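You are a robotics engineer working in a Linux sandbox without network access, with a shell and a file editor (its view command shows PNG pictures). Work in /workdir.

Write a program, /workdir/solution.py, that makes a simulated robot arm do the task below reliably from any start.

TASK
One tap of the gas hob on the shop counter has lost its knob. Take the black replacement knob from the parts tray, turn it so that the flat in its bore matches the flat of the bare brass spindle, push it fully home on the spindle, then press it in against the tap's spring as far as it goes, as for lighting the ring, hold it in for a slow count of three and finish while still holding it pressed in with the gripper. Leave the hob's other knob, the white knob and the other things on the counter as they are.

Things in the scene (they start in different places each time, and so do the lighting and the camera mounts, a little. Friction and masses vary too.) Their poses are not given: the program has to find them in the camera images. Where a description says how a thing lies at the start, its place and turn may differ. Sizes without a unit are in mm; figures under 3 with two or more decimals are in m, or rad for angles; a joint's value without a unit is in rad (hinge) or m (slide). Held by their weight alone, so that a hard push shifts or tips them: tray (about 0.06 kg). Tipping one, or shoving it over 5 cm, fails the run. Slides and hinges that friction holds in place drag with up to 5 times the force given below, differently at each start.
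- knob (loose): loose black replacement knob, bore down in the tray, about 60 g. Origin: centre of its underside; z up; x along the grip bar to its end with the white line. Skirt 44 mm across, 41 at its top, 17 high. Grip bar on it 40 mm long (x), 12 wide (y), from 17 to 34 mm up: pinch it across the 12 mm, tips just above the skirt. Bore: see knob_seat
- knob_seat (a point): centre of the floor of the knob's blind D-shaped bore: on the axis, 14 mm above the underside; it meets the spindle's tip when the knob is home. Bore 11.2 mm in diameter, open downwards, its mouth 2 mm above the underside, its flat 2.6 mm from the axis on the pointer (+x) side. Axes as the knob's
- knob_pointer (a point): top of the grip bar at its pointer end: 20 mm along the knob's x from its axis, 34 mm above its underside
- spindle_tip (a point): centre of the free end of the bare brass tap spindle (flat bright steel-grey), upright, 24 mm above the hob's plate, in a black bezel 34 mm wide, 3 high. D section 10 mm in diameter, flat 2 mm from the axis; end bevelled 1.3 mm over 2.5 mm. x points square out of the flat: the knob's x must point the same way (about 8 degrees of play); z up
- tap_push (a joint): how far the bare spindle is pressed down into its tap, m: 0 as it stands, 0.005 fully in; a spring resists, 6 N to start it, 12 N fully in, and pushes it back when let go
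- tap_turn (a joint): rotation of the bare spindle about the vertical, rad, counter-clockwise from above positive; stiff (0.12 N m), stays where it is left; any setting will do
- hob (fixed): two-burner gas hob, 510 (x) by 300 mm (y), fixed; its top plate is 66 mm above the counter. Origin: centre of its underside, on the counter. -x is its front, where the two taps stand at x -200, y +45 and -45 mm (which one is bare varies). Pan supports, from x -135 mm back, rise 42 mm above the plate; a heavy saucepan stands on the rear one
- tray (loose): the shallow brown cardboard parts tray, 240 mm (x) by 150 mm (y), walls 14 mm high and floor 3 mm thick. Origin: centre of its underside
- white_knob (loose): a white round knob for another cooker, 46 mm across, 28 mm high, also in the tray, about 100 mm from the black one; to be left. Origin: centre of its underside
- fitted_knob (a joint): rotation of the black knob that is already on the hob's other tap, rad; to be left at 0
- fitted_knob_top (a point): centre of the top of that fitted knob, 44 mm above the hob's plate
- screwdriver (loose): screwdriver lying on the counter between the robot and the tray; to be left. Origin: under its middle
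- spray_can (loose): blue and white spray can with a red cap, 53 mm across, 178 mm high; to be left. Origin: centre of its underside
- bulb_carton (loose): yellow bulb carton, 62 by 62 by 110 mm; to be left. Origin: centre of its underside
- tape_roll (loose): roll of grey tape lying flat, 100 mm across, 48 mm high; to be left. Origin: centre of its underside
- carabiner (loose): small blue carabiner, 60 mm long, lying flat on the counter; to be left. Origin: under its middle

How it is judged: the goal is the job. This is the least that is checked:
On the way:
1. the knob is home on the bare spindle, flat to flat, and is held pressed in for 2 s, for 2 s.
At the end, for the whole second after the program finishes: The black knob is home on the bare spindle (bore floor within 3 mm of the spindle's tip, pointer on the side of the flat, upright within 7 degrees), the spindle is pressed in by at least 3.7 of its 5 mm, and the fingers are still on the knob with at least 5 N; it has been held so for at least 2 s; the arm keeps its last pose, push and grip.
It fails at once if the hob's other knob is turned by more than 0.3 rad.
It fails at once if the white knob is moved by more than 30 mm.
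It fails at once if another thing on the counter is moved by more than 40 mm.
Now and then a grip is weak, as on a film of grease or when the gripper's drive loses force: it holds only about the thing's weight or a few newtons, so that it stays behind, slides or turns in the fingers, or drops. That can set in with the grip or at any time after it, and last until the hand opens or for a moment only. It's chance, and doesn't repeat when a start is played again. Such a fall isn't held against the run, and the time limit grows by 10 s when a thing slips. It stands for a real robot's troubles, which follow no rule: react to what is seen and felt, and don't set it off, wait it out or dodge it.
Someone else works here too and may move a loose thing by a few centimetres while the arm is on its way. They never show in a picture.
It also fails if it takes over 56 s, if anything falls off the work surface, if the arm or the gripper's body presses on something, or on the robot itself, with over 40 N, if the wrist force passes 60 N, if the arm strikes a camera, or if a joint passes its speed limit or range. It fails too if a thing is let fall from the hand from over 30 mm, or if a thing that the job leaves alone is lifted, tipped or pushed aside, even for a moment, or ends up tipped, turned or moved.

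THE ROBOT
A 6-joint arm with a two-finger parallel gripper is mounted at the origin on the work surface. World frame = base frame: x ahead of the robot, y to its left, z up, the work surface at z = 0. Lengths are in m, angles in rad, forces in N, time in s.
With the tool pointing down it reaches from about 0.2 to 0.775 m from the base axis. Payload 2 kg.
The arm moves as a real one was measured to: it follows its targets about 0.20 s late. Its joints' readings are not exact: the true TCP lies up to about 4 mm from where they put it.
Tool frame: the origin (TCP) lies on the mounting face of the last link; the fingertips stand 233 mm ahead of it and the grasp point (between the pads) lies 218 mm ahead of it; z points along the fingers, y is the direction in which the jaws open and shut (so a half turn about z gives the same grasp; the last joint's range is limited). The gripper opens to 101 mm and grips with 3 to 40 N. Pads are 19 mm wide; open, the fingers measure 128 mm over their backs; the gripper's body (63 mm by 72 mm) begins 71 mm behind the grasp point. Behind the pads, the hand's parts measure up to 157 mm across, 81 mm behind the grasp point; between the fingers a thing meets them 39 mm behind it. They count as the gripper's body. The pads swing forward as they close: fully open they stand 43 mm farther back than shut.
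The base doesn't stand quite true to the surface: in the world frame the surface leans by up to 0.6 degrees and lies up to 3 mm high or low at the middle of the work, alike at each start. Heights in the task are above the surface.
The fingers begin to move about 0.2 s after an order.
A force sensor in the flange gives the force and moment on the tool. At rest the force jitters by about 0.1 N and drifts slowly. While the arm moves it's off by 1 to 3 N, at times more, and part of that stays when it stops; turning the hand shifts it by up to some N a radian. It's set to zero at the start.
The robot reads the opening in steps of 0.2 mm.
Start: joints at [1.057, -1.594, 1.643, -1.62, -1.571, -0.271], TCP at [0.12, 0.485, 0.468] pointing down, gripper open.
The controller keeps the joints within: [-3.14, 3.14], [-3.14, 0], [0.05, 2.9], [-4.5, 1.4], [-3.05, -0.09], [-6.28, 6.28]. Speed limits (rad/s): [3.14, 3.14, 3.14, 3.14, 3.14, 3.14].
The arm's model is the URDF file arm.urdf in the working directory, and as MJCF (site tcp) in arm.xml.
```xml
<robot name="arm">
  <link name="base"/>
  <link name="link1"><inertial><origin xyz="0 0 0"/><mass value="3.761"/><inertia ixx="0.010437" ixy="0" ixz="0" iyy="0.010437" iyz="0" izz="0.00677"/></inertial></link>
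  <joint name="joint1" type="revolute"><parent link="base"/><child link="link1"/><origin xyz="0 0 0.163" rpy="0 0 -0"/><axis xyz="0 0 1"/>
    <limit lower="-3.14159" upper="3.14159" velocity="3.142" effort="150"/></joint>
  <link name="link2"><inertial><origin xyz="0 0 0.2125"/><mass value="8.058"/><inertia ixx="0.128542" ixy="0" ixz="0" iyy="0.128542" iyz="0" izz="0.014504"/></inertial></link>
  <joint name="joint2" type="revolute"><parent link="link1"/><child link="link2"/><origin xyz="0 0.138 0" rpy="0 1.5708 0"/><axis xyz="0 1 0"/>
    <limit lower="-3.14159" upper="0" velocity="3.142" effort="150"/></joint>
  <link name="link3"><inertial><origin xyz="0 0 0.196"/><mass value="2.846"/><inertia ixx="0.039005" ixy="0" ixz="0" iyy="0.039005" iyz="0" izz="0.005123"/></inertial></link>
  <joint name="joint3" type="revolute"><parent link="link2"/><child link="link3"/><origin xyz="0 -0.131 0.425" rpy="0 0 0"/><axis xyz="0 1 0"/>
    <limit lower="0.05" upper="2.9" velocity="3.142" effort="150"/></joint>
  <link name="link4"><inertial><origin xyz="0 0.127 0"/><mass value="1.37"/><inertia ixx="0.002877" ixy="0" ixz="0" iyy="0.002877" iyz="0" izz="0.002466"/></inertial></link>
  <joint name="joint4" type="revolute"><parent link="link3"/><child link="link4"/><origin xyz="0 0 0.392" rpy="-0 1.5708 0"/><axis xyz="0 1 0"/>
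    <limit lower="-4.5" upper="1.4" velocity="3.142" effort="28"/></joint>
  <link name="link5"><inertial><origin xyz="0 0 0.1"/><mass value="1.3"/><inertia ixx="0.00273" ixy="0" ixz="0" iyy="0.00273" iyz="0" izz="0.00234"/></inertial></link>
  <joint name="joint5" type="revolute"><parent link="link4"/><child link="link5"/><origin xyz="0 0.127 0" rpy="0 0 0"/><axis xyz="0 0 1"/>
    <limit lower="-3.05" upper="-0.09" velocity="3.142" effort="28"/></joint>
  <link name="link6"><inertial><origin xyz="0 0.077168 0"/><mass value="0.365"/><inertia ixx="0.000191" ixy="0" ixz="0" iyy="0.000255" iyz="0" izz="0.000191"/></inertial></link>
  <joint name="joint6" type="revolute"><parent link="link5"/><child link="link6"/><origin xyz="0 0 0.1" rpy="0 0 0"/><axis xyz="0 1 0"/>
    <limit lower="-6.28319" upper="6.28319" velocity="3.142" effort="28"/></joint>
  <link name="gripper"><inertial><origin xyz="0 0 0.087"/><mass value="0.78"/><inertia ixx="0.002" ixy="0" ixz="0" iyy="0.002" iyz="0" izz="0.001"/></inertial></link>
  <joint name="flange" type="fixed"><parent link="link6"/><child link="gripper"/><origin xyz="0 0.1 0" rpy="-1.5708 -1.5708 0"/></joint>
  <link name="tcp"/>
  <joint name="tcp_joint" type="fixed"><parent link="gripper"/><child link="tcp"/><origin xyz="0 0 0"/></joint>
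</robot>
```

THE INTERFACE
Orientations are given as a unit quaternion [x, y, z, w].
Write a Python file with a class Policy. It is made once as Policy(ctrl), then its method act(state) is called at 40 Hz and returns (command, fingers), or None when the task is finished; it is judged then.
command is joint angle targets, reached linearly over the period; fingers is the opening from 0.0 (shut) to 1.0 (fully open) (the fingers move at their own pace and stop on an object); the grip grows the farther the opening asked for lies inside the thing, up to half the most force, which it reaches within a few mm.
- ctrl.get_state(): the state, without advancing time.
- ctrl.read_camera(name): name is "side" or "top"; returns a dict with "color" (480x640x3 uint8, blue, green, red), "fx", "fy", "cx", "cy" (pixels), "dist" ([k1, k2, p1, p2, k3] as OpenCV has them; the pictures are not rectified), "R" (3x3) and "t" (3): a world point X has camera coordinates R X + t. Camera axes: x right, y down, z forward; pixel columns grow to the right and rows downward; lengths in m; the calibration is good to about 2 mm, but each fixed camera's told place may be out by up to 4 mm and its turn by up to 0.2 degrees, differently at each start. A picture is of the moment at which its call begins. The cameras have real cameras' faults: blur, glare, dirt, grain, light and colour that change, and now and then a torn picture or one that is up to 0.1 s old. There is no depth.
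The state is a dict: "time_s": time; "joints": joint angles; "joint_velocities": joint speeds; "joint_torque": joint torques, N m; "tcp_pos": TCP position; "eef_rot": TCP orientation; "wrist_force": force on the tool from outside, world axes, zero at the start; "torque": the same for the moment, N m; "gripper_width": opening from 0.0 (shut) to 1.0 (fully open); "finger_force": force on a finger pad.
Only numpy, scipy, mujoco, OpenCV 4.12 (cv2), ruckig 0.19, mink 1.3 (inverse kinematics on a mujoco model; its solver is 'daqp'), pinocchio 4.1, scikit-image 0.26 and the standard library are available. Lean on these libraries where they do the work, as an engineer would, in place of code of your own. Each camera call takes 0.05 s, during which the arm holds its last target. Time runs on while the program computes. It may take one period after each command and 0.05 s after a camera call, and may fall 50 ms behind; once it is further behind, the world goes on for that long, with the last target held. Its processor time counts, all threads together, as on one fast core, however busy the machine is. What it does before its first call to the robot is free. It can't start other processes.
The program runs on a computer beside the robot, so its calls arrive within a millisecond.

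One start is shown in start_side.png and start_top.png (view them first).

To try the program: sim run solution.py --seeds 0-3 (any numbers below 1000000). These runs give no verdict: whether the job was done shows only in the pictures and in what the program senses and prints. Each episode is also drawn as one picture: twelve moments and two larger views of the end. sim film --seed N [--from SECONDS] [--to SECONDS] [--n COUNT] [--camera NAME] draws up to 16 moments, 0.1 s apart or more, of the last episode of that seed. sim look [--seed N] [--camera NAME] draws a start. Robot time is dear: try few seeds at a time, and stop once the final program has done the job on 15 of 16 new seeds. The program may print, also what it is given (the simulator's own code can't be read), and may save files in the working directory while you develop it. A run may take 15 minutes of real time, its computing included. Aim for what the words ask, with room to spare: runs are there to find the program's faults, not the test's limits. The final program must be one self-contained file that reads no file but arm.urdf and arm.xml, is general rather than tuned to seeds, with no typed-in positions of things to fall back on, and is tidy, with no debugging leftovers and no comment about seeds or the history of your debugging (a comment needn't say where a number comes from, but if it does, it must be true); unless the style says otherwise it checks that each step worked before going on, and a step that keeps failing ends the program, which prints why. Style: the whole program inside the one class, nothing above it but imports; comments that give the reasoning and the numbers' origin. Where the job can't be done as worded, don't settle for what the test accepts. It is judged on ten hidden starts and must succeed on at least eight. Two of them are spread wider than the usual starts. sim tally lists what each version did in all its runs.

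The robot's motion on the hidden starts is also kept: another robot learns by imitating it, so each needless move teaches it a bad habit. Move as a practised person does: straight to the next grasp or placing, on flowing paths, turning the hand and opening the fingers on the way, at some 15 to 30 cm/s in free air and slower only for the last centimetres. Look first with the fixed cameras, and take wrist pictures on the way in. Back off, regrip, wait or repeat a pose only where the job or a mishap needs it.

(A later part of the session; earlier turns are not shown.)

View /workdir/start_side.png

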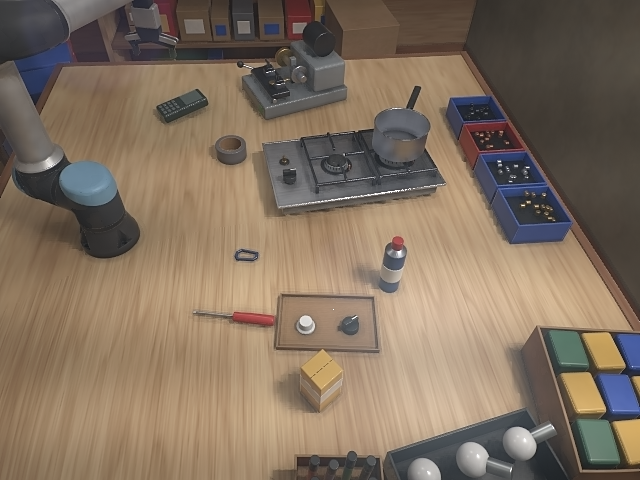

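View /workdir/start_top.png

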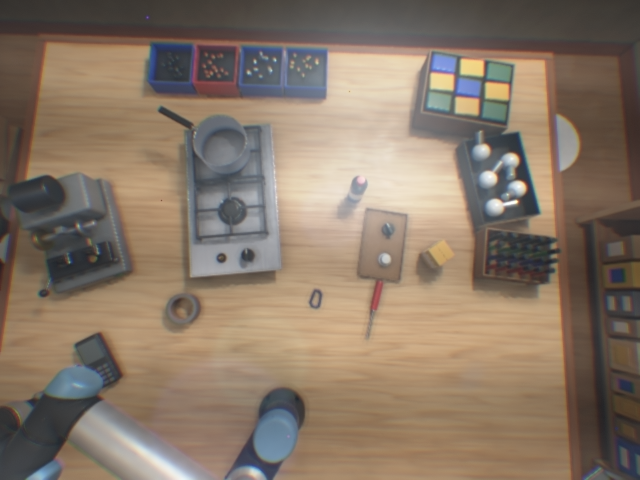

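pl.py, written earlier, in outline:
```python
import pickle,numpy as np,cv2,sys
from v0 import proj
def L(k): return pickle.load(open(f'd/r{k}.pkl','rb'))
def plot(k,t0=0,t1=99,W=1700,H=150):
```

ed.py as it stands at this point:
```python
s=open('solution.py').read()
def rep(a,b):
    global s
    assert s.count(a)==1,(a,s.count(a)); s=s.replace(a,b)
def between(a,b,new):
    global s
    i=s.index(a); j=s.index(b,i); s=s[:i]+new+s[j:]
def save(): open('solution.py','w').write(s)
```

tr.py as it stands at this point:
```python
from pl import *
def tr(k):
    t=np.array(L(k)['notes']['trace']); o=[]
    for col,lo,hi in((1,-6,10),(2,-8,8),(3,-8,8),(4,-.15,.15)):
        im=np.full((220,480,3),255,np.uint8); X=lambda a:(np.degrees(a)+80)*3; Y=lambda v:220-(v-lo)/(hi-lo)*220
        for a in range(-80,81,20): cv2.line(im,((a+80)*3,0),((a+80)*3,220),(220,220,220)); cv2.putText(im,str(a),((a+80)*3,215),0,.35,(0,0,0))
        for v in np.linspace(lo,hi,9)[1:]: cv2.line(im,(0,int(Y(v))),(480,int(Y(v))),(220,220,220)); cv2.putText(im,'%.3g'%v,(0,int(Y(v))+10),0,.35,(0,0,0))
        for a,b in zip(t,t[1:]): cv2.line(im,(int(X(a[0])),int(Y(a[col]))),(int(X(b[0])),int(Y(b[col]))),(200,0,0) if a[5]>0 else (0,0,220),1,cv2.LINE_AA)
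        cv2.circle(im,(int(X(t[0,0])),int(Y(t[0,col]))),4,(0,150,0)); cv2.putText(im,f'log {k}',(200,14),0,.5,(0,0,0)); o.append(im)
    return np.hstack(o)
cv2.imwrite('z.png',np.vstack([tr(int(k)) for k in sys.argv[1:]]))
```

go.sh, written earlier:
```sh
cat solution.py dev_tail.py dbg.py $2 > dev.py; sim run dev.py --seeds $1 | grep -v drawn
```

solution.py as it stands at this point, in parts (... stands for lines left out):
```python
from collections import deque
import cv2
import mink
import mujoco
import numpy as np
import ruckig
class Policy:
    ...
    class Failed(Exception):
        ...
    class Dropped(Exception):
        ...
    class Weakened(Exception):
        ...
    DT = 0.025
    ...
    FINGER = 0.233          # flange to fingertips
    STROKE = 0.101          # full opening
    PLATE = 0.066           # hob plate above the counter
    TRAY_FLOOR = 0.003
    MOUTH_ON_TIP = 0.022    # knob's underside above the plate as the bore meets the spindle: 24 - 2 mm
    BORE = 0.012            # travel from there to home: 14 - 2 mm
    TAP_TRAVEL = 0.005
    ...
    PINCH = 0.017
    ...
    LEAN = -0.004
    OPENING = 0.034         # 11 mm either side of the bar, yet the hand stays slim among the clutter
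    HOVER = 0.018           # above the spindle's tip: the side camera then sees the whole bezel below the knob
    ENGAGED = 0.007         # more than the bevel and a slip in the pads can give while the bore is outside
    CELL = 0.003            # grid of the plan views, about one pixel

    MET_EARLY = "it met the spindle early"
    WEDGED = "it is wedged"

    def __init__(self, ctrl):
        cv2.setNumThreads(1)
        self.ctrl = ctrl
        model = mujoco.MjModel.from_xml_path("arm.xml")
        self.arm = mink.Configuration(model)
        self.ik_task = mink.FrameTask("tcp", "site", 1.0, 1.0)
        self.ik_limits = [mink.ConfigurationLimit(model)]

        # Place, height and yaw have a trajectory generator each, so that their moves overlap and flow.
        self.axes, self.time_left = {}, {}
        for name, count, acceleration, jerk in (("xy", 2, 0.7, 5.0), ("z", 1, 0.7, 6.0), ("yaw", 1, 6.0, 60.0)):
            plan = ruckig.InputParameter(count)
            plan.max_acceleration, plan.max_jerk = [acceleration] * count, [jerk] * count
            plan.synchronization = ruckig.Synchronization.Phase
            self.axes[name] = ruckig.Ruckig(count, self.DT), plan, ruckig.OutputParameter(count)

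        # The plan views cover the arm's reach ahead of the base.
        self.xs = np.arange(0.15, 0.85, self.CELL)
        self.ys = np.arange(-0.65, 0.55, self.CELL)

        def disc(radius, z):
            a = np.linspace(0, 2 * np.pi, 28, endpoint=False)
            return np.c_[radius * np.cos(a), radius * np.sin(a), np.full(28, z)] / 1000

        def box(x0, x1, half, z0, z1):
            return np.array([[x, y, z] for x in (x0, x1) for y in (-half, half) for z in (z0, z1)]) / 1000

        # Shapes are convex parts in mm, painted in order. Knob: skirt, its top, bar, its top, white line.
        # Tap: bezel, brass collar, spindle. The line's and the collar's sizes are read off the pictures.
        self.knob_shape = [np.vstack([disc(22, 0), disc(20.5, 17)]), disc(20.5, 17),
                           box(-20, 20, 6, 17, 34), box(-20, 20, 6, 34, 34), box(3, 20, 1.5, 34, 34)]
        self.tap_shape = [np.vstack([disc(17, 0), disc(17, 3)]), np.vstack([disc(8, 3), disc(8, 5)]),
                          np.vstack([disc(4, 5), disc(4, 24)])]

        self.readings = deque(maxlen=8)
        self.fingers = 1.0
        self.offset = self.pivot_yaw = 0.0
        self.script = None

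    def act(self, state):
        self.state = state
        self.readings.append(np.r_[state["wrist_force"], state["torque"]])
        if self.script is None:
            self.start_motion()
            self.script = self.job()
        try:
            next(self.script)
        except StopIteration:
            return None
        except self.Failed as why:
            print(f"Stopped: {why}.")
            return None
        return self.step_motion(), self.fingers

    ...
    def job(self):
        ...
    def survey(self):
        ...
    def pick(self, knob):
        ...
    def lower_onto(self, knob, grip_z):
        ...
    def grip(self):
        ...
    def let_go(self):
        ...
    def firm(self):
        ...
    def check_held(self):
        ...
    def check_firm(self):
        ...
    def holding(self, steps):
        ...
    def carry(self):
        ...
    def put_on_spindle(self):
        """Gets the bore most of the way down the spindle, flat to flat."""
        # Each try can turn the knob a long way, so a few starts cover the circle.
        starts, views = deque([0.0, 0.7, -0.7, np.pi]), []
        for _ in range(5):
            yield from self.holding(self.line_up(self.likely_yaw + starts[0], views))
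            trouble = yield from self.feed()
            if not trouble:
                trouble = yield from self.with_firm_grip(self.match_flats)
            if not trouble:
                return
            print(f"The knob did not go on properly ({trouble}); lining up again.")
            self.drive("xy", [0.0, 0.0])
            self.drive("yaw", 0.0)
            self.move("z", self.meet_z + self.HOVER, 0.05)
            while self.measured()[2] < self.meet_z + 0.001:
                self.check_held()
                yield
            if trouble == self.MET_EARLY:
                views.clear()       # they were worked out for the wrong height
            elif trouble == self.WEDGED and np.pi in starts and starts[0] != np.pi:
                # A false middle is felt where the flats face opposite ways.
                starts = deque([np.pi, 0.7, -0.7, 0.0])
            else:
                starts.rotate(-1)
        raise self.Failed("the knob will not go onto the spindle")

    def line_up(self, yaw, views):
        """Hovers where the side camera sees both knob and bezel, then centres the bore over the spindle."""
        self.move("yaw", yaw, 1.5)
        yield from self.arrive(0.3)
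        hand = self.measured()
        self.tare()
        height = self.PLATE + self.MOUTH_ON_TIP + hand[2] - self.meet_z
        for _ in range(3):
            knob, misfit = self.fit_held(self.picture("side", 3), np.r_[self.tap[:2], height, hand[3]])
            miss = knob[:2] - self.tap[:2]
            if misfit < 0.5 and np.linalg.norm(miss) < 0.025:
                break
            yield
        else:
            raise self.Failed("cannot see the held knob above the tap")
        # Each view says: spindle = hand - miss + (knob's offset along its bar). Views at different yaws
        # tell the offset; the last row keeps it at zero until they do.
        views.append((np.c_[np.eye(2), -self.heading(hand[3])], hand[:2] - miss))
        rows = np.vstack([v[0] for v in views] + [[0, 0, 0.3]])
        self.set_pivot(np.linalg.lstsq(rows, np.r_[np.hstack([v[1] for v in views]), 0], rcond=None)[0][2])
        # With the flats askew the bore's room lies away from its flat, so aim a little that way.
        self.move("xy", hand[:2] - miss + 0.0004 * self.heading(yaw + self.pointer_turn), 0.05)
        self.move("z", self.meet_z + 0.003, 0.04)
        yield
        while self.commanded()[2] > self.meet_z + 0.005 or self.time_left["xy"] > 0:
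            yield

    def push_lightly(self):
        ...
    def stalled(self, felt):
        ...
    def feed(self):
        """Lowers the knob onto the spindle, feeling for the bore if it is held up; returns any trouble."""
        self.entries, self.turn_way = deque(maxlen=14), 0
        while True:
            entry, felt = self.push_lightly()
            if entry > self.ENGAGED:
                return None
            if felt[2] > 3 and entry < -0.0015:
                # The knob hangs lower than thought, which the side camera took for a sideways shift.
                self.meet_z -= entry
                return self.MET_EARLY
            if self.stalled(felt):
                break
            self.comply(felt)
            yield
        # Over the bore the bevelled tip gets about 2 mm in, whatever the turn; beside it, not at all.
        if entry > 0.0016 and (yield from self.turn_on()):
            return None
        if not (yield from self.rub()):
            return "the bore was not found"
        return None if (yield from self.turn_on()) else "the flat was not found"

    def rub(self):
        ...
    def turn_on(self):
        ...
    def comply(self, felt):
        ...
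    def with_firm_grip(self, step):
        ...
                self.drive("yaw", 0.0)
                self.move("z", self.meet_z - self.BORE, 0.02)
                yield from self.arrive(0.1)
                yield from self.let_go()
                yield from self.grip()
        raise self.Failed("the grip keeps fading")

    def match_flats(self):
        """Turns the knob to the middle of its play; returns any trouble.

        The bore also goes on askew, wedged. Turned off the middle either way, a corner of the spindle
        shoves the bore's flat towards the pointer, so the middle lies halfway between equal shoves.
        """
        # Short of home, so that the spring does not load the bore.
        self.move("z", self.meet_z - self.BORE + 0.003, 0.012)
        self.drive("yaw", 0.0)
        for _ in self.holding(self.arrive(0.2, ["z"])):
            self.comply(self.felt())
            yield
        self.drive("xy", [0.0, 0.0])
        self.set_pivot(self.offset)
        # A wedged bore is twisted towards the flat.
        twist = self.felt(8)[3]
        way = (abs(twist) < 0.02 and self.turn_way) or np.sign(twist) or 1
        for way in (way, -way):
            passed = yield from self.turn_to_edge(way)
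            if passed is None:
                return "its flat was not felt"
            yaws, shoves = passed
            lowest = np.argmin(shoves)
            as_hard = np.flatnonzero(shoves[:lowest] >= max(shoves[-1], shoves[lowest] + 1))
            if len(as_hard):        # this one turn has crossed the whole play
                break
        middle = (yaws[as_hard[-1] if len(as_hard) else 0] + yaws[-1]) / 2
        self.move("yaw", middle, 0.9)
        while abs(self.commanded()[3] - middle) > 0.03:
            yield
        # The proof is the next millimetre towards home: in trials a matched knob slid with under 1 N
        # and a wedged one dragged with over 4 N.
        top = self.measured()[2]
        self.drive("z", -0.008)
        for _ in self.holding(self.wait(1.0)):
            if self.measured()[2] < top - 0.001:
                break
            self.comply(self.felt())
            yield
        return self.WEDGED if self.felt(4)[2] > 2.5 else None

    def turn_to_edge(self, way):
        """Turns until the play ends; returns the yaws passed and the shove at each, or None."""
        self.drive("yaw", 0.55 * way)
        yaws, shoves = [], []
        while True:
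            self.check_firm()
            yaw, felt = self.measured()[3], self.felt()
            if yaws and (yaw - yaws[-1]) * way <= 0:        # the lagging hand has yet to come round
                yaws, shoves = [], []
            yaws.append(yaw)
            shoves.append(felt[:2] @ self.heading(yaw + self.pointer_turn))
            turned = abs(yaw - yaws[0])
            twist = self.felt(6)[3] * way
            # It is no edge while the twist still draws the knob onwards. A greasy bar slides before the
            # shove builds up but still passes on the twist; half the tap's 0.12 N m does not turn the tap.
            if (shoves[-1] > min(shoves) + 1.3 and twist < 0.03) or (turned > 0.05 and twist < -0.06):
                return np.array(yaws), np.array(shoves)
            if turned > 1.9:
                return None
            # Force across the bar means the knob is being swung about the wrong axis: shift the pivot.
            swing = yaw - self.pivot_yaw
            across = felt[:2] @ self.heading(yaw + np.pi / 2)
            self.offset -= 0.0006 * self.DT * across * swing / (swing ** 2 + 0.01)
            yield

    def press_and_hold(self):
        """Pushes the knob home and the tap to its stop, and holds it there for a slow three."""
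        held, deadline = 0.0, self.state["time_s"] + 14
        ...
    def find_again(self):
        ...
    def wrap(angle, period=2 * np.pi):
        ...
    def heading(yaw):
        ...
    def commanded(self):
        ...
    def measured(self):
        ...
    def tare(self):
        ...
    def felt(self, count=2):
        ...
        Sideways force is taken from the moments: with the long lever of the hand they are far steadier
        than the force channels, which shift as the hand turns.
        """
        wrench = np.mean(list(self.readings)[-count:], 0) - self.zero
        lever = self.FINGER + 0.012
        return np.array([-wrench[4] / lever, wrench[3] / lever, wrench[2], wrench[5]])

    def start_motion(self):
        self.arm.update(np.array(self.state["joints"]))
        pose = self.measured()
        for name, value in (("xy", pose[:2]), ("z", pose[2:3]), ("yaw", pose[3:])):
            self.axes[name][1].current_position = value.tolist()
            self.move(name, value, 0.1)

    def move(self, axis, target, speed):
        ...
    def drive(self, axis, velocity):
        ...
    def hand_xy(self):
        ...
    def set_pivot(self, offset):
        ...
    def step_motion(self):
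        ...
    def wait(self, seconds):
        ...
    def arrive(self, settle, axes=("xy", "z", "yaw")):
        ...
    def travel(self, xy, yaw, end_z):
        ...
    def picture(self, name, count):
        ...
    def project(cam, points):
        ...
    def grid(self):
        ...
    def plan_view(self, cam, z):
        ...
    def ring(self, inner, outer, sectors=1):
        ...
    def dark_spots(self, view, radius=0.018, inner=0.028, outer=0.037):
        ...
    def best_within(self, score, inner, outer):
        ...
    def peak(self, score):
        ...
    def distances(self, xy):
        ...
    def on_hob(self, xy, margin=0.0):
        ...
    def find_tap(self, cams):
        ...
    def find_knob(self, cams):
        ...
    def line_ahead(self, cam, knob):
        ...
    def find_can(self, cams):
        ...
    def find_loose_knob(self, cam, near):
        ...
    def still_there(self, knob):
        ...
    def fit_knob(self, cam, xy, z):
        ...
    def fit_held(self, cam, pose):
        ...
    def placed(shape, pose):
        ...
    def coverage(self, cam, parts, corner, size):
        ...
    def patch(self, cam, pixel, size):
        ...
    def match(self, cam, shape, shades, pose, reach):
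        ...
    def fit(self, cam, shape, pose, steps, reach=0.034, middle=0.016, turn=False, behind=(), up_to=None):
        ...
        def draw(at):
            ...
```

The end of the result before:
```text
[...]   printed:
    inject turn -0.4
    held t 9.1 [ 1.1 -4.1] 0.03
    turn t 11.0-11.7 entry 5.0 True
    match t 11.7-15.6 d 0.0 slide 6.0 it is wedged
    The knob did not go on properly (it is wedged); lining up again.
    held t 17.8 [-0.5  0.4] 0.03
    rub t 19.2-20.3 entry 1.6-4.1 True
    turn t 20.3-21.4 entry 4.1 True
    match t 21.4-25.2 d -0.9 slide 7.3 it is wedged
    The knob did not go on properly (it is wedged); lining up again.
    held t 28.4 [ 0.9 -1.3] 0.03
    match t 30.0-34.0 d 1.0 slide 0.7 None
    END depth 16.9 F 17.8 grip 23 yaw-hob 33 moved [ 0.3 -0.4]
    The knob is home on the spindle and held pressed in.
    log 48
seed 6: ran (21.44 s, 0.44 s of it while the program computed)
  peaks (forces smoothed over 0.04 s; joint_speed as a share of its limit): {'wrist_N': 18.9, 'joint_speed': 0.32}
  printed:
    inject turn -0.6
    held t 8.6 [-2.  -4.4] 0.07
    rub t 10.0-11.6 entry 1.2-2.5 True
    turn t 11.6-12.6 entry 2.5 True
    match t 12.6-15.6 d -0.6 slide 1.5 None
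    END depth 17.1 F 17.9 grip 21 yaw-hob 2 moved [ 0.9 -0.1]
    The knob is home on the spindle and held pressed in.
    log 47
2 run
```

```bash
cd /workdir; python -c "
from pl import *
cv2.imwrite('z2.png',np.vstack([np.hstack([plot(45,10,16,680,120),plot(46,11,17.5,680,120),plot(48,10,16.5,680,120)]),np.hstack([plot(47,9.5,17,680,120),plot(44,15,22,680,120),plot(43,21,30,680,120)])]))
"
```

View /workdir/z2.png

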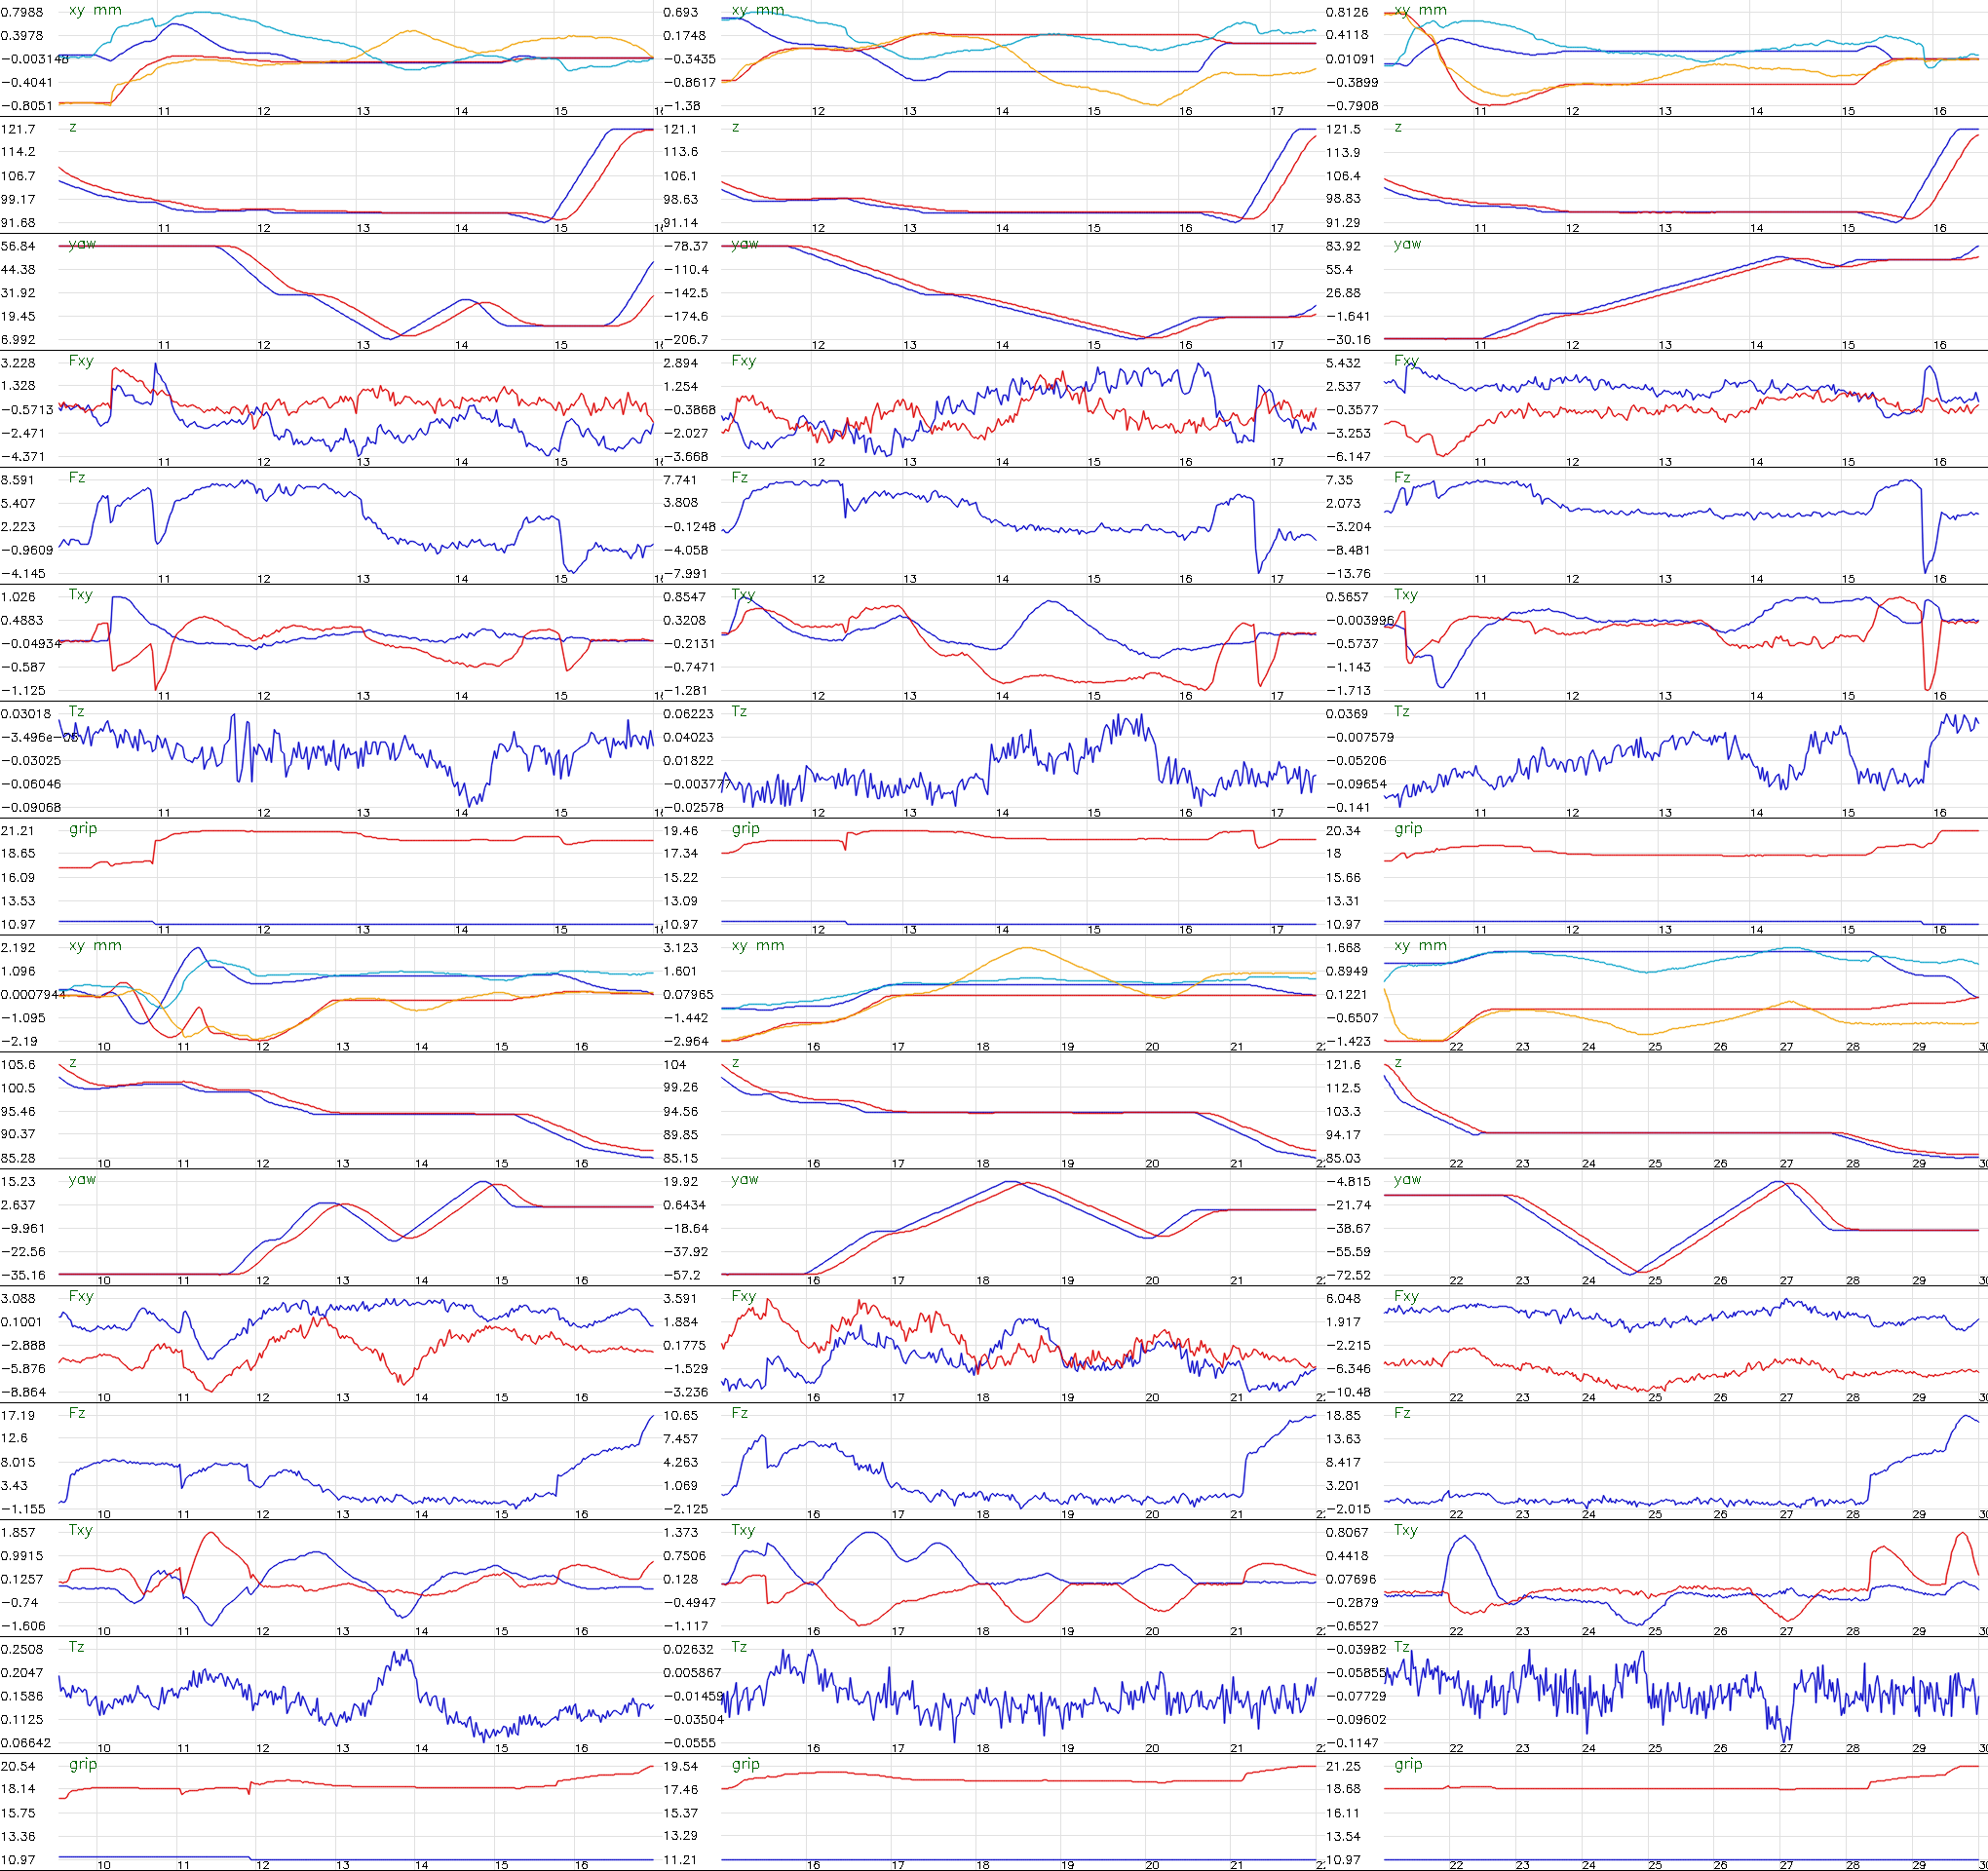

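```bash
cd /workdir; cat > tb.py <<'E'
from pl import *
np.set_printoptions(precision=3,suppress=True,linewidth=150)
o=[]
for k in (28,43,45,46,48,47,44,40):
    g=L(k)['log']; yaw=g[:,8]; free=(g[:,7]>.108)
    row=[]
    for col,lim in((14,.2),(12,.5),(13,.5)):
        im=np.full((220,640,3),255,np.uint8); cv2.line(im,(0,110),(640,110),(200,200,200)); cv2.line(im,(360,0),(360,220),(200,200,200))
        for r in g[free]: cv2.circle(im,(int(360+np.degrees(r[8])*1.3),int(110-r[col]/lim*110)),1,(0,0,220) if r[0]<9.5 else (200,0,0))
        cv2.putText(im,f'{k} col{col} +-{lim}',(5,14),0,.5,(0,0,0)); row.append(im)
    o.append(np.hstack(row))
cv2.imwrite('z.png',np.vstack(o))
E
python tb.py
```

View /workdir/z.png

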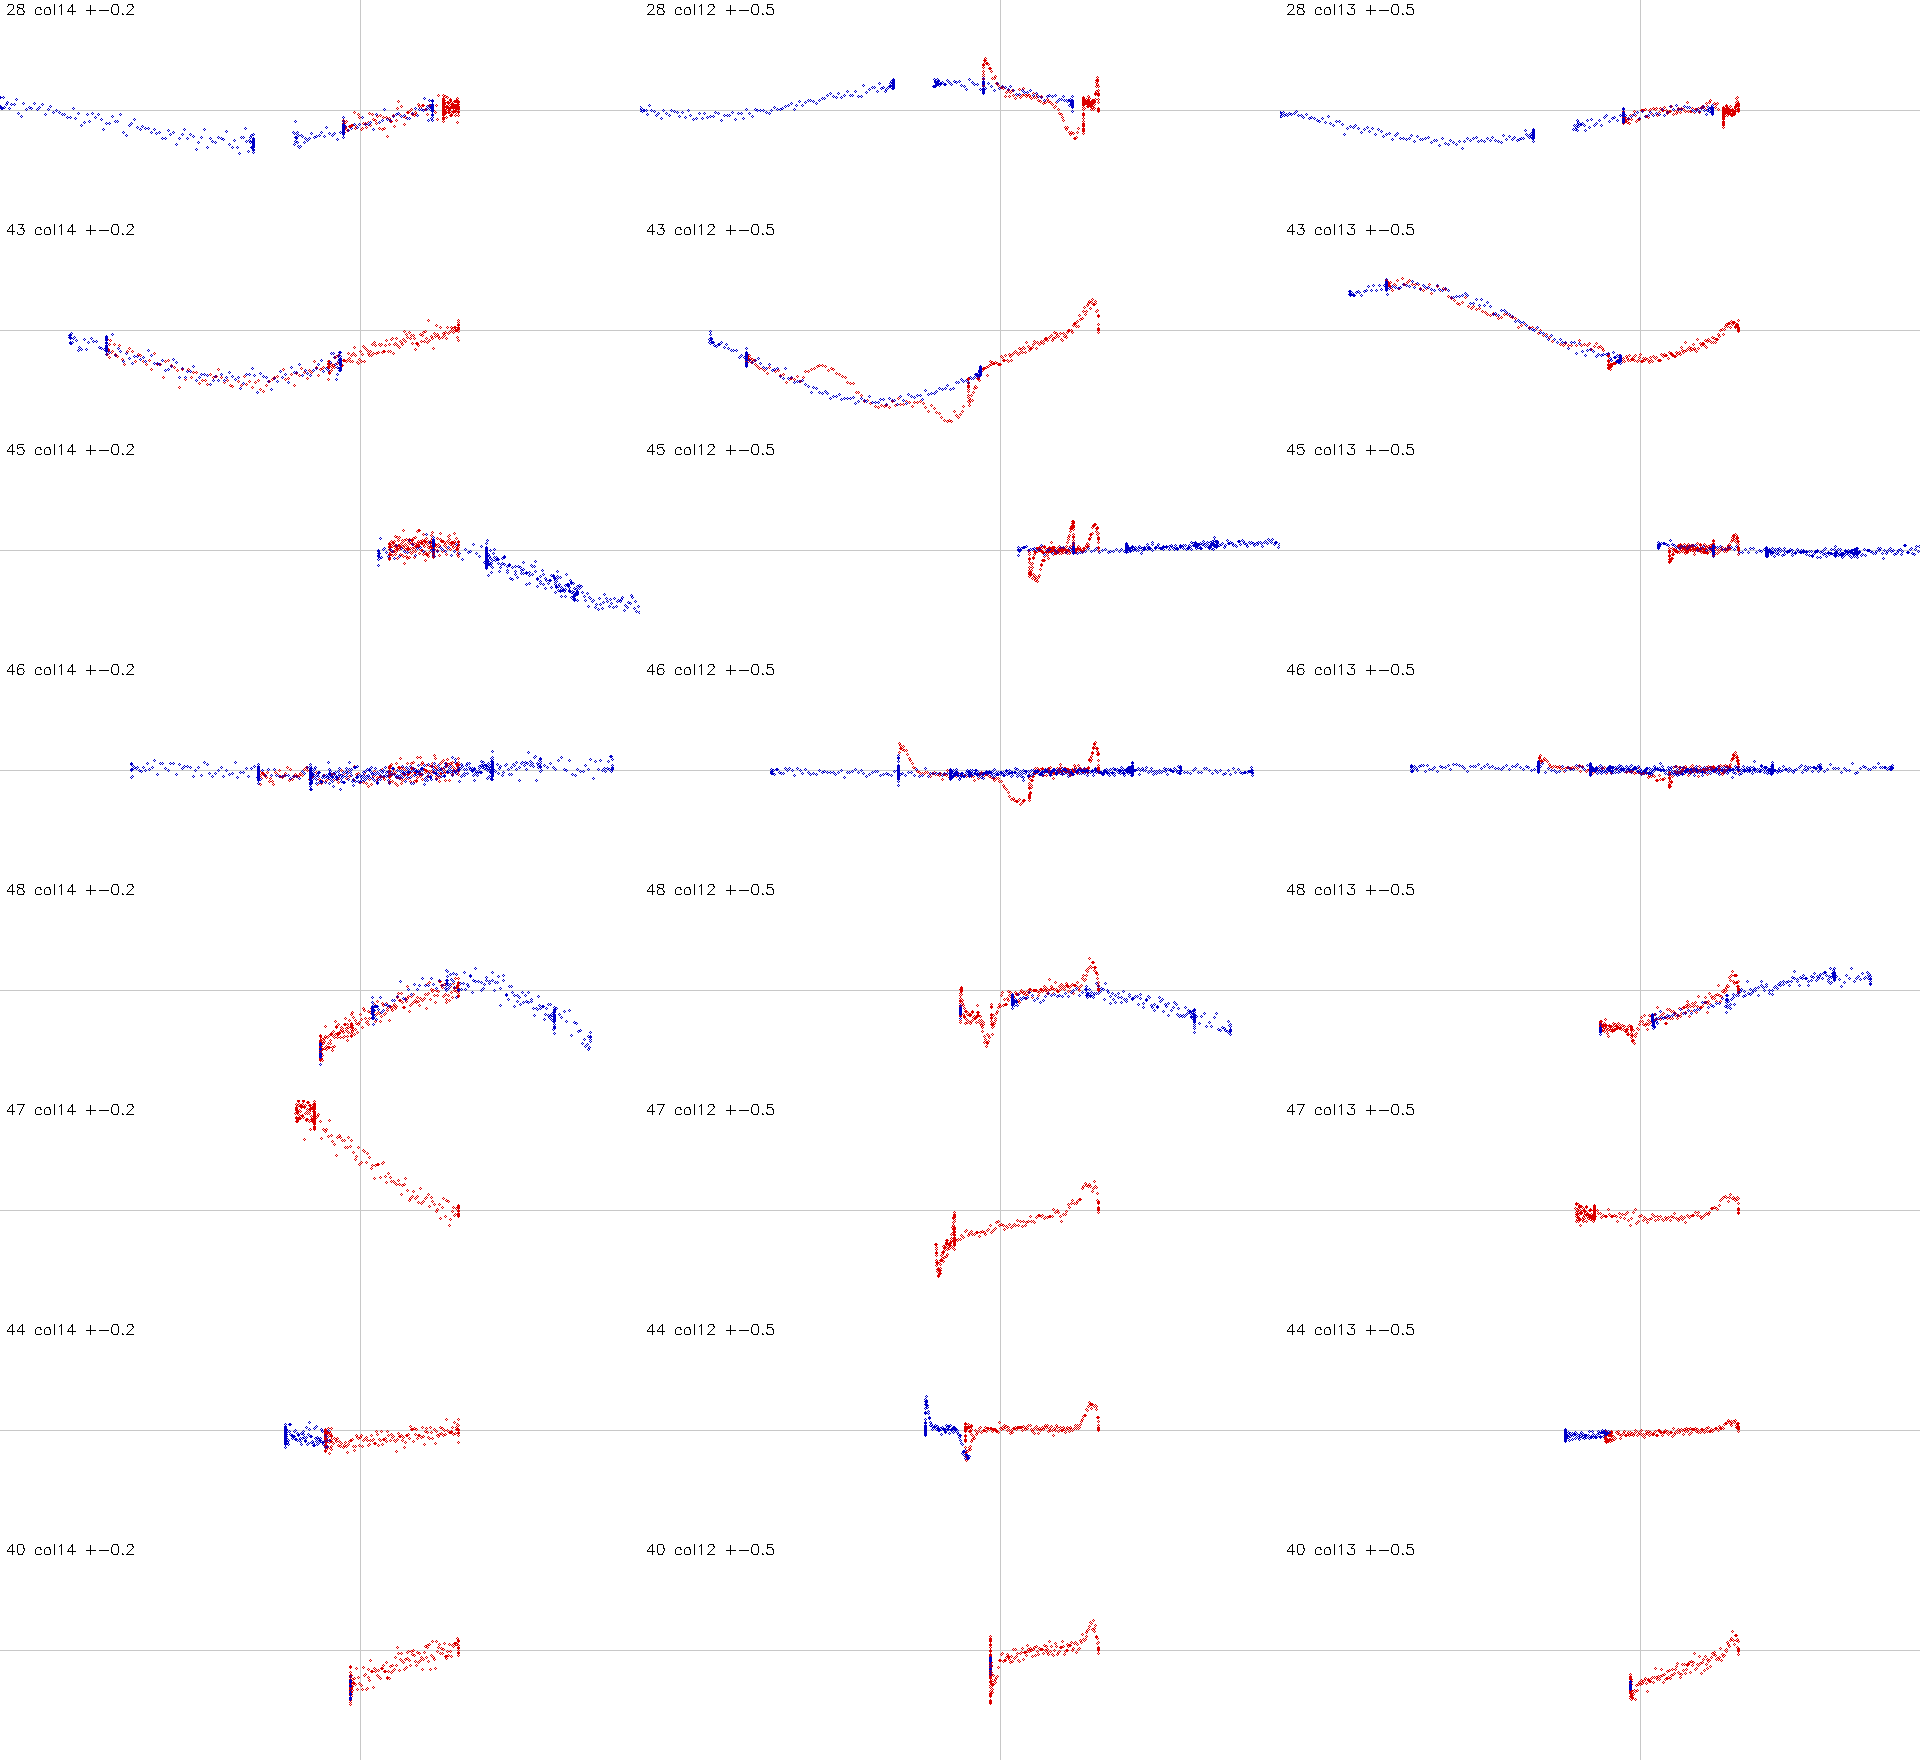

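```bash
cd /workdir; python - <<'E'
from ed import *
between("        # Each try can turn the knob","    def line_up",'''        yaw, views = self.likely_yaw, []
        for _ in range(5):
            yield from self.holding(self.line_up(yaw, views))
            trouble = yield from self.feed()
            if not trouble:
                trouble = yield from self.with_firm_grip(self.match_flats)
            if not trouble:
                return
            print(f"The knob did not go on properly ({trouble}); lining up again.")
            if trouble == self.MET_EARLY:
                views.clear()       # they were worked out for the wrong height
            elif trouble == self.WEDGED:
                # A false middle, with no twist either way, is felt where the flats face opposite ways.
                yaw = self.commanded()[3] + np.pi
            else:
                # Another turn gives the camera a new view; one well away gives the flats a new chance.
                yaw += 0.7 if trouble == self.NO_BORE else 2.0
            yaw = self.likely_yaw + self.wrap(yaw - self.likely_yaw)
            self.drive("xy", [0.0, 0.0])
            self.drive("yaw", 0.0)
            self.move("z", self.meet_z + self.HOVER, 0.05)
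            while self.measured()[2] < self.meet_z + 0.001:
                self.check_held()
                yield
        raise self.Failed("the knob will not go onto the spindle")

''')
rep('    WEDGED = "it is wedged"\n','    NO_BORE = "the bore was not found"\n    WEDGED = "it is wedged"\n')
rep('return "the bore was not found"','return self.NO_BORE')
between("    def match_flats","    def turn_to_edge",'''    def match_flats(self):
        """Turns the knob to the middle of its play and proves that it is free there; returns any trouble."""
        for _ in range(3):
            yield from self.holding(self.unload())
            middle = yield from self.find_middle()
            if middle is None:
                return "its flat was not felt"
            self.move("yaw", middle, 0.9)
            while abs(self.commanded()[3] - middle) > 0.03:
                yield
            # The proof is the next millimetre towards home: in trials a matched knob slid with under
            # 1 N and a wedged one dragged with over 3 N.
            top = self.measured()[2]
            self.drive("z", -0.008)
            for _ in self.holding(self.wait(1.0)):
                if self.measured()[2] < top - 0.001:
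                    break
                self.comply(self.felt())
                yield
            if self.felt(4)[2] < 2:
                return None
            if abs(self.felt(6)[3]) < 0.015:
                break
            print("The knob is still askew; turning it further.")
        return self.WEDGED

    def unload(self):
        """Rests the knob 3 mm short of home, with neither the spring nor the arm straining it."""
        self.drive("yaw", 0.0)
        self.move("z", self.meet_z - self.BORE + 0.003, 0.012)
        for _ in self.arrive(0.2, ["z"]):
            self.comply(self.felt())
            yield
        for _ in self.wait(1.0):
            felt = self.felt()
            if felt[2] < 5 and np.linalg.norm(felt[:2]) < 2:
                break
            self.drive("z", 0.003 * (felt[2] >= 5))
            self.comply(felt)
            yield
        self.drive("z", 0.0)
        self.drive("xy", [0.0, 0.0])

    def find_middle(self):
        """The yaw at which the flats lie together, or None.

        The bore also goes on askew, wedged. Turned off the middle either way, a corner of the spindle
        shoves the bore's flat towards the pointer, so the middle lies halfway between equal shoves.
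        """
        self.set_pivot(self.offset)
        twist = self.felt(8)[3]     # a wedged bore is twisted towards the flat
        first = (abs(twist) < 0.015 and self.turn_way) or np.sign(twist) or 1
        for way in (first, -first):
            passed = yield from self.turn_to_edge(way)
            if passed is None:
                return None
            yaws, shoves = passed
            lowest = np.argmin(shoves)
            as_hard = np.flatnonzero(shoves[:lowest] >= max(shoves[-1], shoves[lowest] + 1))
            if len(as_hard):        # this turn has crossed the whole play
                return (yaws[as_hard[-1]] + yaws[-1]) / 2
        return (yaws[0] + yaws[-1]) / 2

''')
between("            twist = self.felt(6)[3] * way","                return np.array(yaws)",'''            against = -way * self.felt(6)[3]
            # It is no edge while the twist still draws the knob onwards. A greasy bar slides before the
            # shove builds up but still passes on the twist; half the tap's 0.12 N m does not turn the tap.
            if (shoves[-1] > min(shoves) + 1.3 and against > -0.015) or (turned > 0.05 and against > 0.06):
''')
between("    def tare(","    def start_motion",'''    def note_wrench(self):
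        """Keeps the latest readings, and those taken in free air at steady speed for learning the drift."""
        pose = self.measured()
        reading = np.r_[self.state["wrist_force"], self.state["torque"], np.cos(pose[3]), np.sin(pose[3])]
        self.readings.append(reading)
        if pose[2] < 0.11 or np.any(np.abs(self.axes["xy"][1].current_acceleration) > 0.01):
            self.steady_from = self.state["time_s"] + 0.4
        elif self.state["time_s"] >= self.steady_from:
            self.free_readings.append(reading)

    def tare(self):
        """Zeroes the sensor, and learns how its moments drift: in trials, as a sine of the hand's yaw."""
        self.zero = np.mean(self.readings, 0)
        free = self.free_readings - np.mean(self.free_readings, 0)
        turns = free[:, 6:]
        self.drift = np.linalg.solve(turns.T @ turns + 0.02 * np.eye(2), turns.T @ free[:, 3:6])

    def felt(self, count=2):
        """Force on the knob and the twist about the vertical, since the last tare.

        Sideways force is taken from the moments: with the long lever of the hand they are far steadier
        than the force channels.
        """
        change = np.mean(list(self.readings)[-count:], 0) - self.zero
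        moment = change[3:6] - change[6:] @ self.drift
        lever = self.FINGER + 0.012     # flange to the middle of the bore
        return np.array([-moment[1] / lever, moment[0] / lever, change[2], moment[2]])

''')
rep('''        self.readings.append(np.r_[state["wrist_force"], state["torque"]])
''','')
rep('''            self.script = self.job()
''','''            self.script = self.job()
        self.note_wrench()
''')
rep("        self.readings = deque(maxlen=8)\n","        self.readings, self.free_readings, self.steady_from = deque(maxlen=8), [], 0.0\n")
save()
E
sh go.sh 1-3 f_ang.py;sh go.sh 5-6 f_ang.py; python tr.py 49 50 51 52 53
```

View /workdir/z.png

```text
seed 1: ran (46.96 s, 0.43 s of it while the program computed)
  peaks (forces smoothed over 0.04 s; joint_speed as a share of its limit): {'wrist_N': 18.19, 'joint_speed': 0.48}
  printed:
    inject turn 1.15
    held t 9.2 [ 1.1 -0.8] 0.04
    turn t 11.5-12.1 entry 6.4 True
    The knob is still askew; turning it further.
    The knob is still askew; turning it further.
    The knob is still askew; turning it further.
    match t 12.1-22.7 d 0.7 slide 6.3 it is wedged
    The knob did not go on properly (it is wedged); lining up again.
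    held t 26.0 [-0.4  1.6] 0.06
    turn t 27.9-28.9 entry 4.4 True
    match t 28.9-32.2 d 1.9 slide 6.5 it is wedged
    The knob did not go on properly (it is wedged); lining up again.
    held t 35.6 [-1.3  0.4] 0.04
    match t 37.2-40.9 d 2.8 slide 0.5 None
    END depth 17.3 F 17.1 grip 23 yaw-hob -2 moved [0.5 0.6]
    The knob is home on the spindle and held pressed in.
    log 51
seed 2: ran (21.46 s, 0.43 s of it while the program computed)
  peaks (forces smoothed over 0.04 s; joint_speed as a share of its limit): {'wrist_N': 18.38, 'joint_speed': 0.4}
  printed:
    inject turn -0.8
    held t 9.9 [3.1 2.5] 0.02
    turn t 11.8-12.5 entry 5.3 True
    match t 12.5-15.6 d -3.5 slide 0.2 None
    END depth 17.4 F 17.8 grip 20 yaw-hob 6 moved [2.3 4. ]
    The knob is home on the spindle and held pressed in.
    log 49
seed 3: ran (32.92 s, 0.45 s of it while the program computed)
  peaks (forces smoothed over 0.04 s; joint_speed as a share of its limit): {'wrist_N': 19.08, 'joint_speed': 0.48}
  printed:
    inject turn -1.4
    held t 10.0 [ 2.3 -8.3] 0.09
    turn t 11.6-13.2 entry 3.0 True
    match t 13.2-18.0 d 1.3 slide 4.4 it is wedged
    The knob did not go on properly (it is wedged); lining up again.
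    held t 21.3 [-1.7  1.1] 0.08
    match t 23.0-27.1 d 1.7 slide -0.0 None
    END depth 17.1 F 17.9 grip 21 yaw-hob 2 moved [-0.2  0.8]
    The knob is home on the spindle and held pressed in.
    log 50
3 run
seed 5: ran (26.89 s, 0.67 s of it while the program computed)
  peaks (forces smoothed over 0.04 s; joint_speed as a share of its limit): {'wrist_N': 18.35, 'joint_speed': 0.29}
  printed:
    inject turn -0.4
    The knob is not in the fingers; looking for it.
    inject turn -0.4
    held t 13.2 [ 1.5 -4.1] 0.03
    turn t 15.2-15.9 entry 4.6 True
    match t 15.9-21.0 d 0.8 slide 0.7 None
    END depth 16.9 F 17.7 grip 20 yaw-hob 28 moved [ 0.6 -1.7]
    The knob is home on the spindle and held pressed in.
    log 53
seed 6: ran (23.16 s, 0.46 s of it while the program computed)
  peaks (forces smoothed over 0.04 s; joint_speed as a share of its limit): {'wrist_N': 18.57, 'joint_speed': 0.32}
  printed:
    inject turn -0.6
    held t 8.6 [-1.9 -4. ] 0.07
    rub t 10.1-11.7 entry 1.3-4.8 True
    turn t 11.7-12.6 entry 4.8 True
    match t 12.6-17.4 d -3.7 slide -0.5 None
    END depth 17.1 F 17.9 grip 21 yaw-hob 22 moved [0.7 1.2]
    The knob is home on the spindle and held pressed in.
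    log 52
2 run
```

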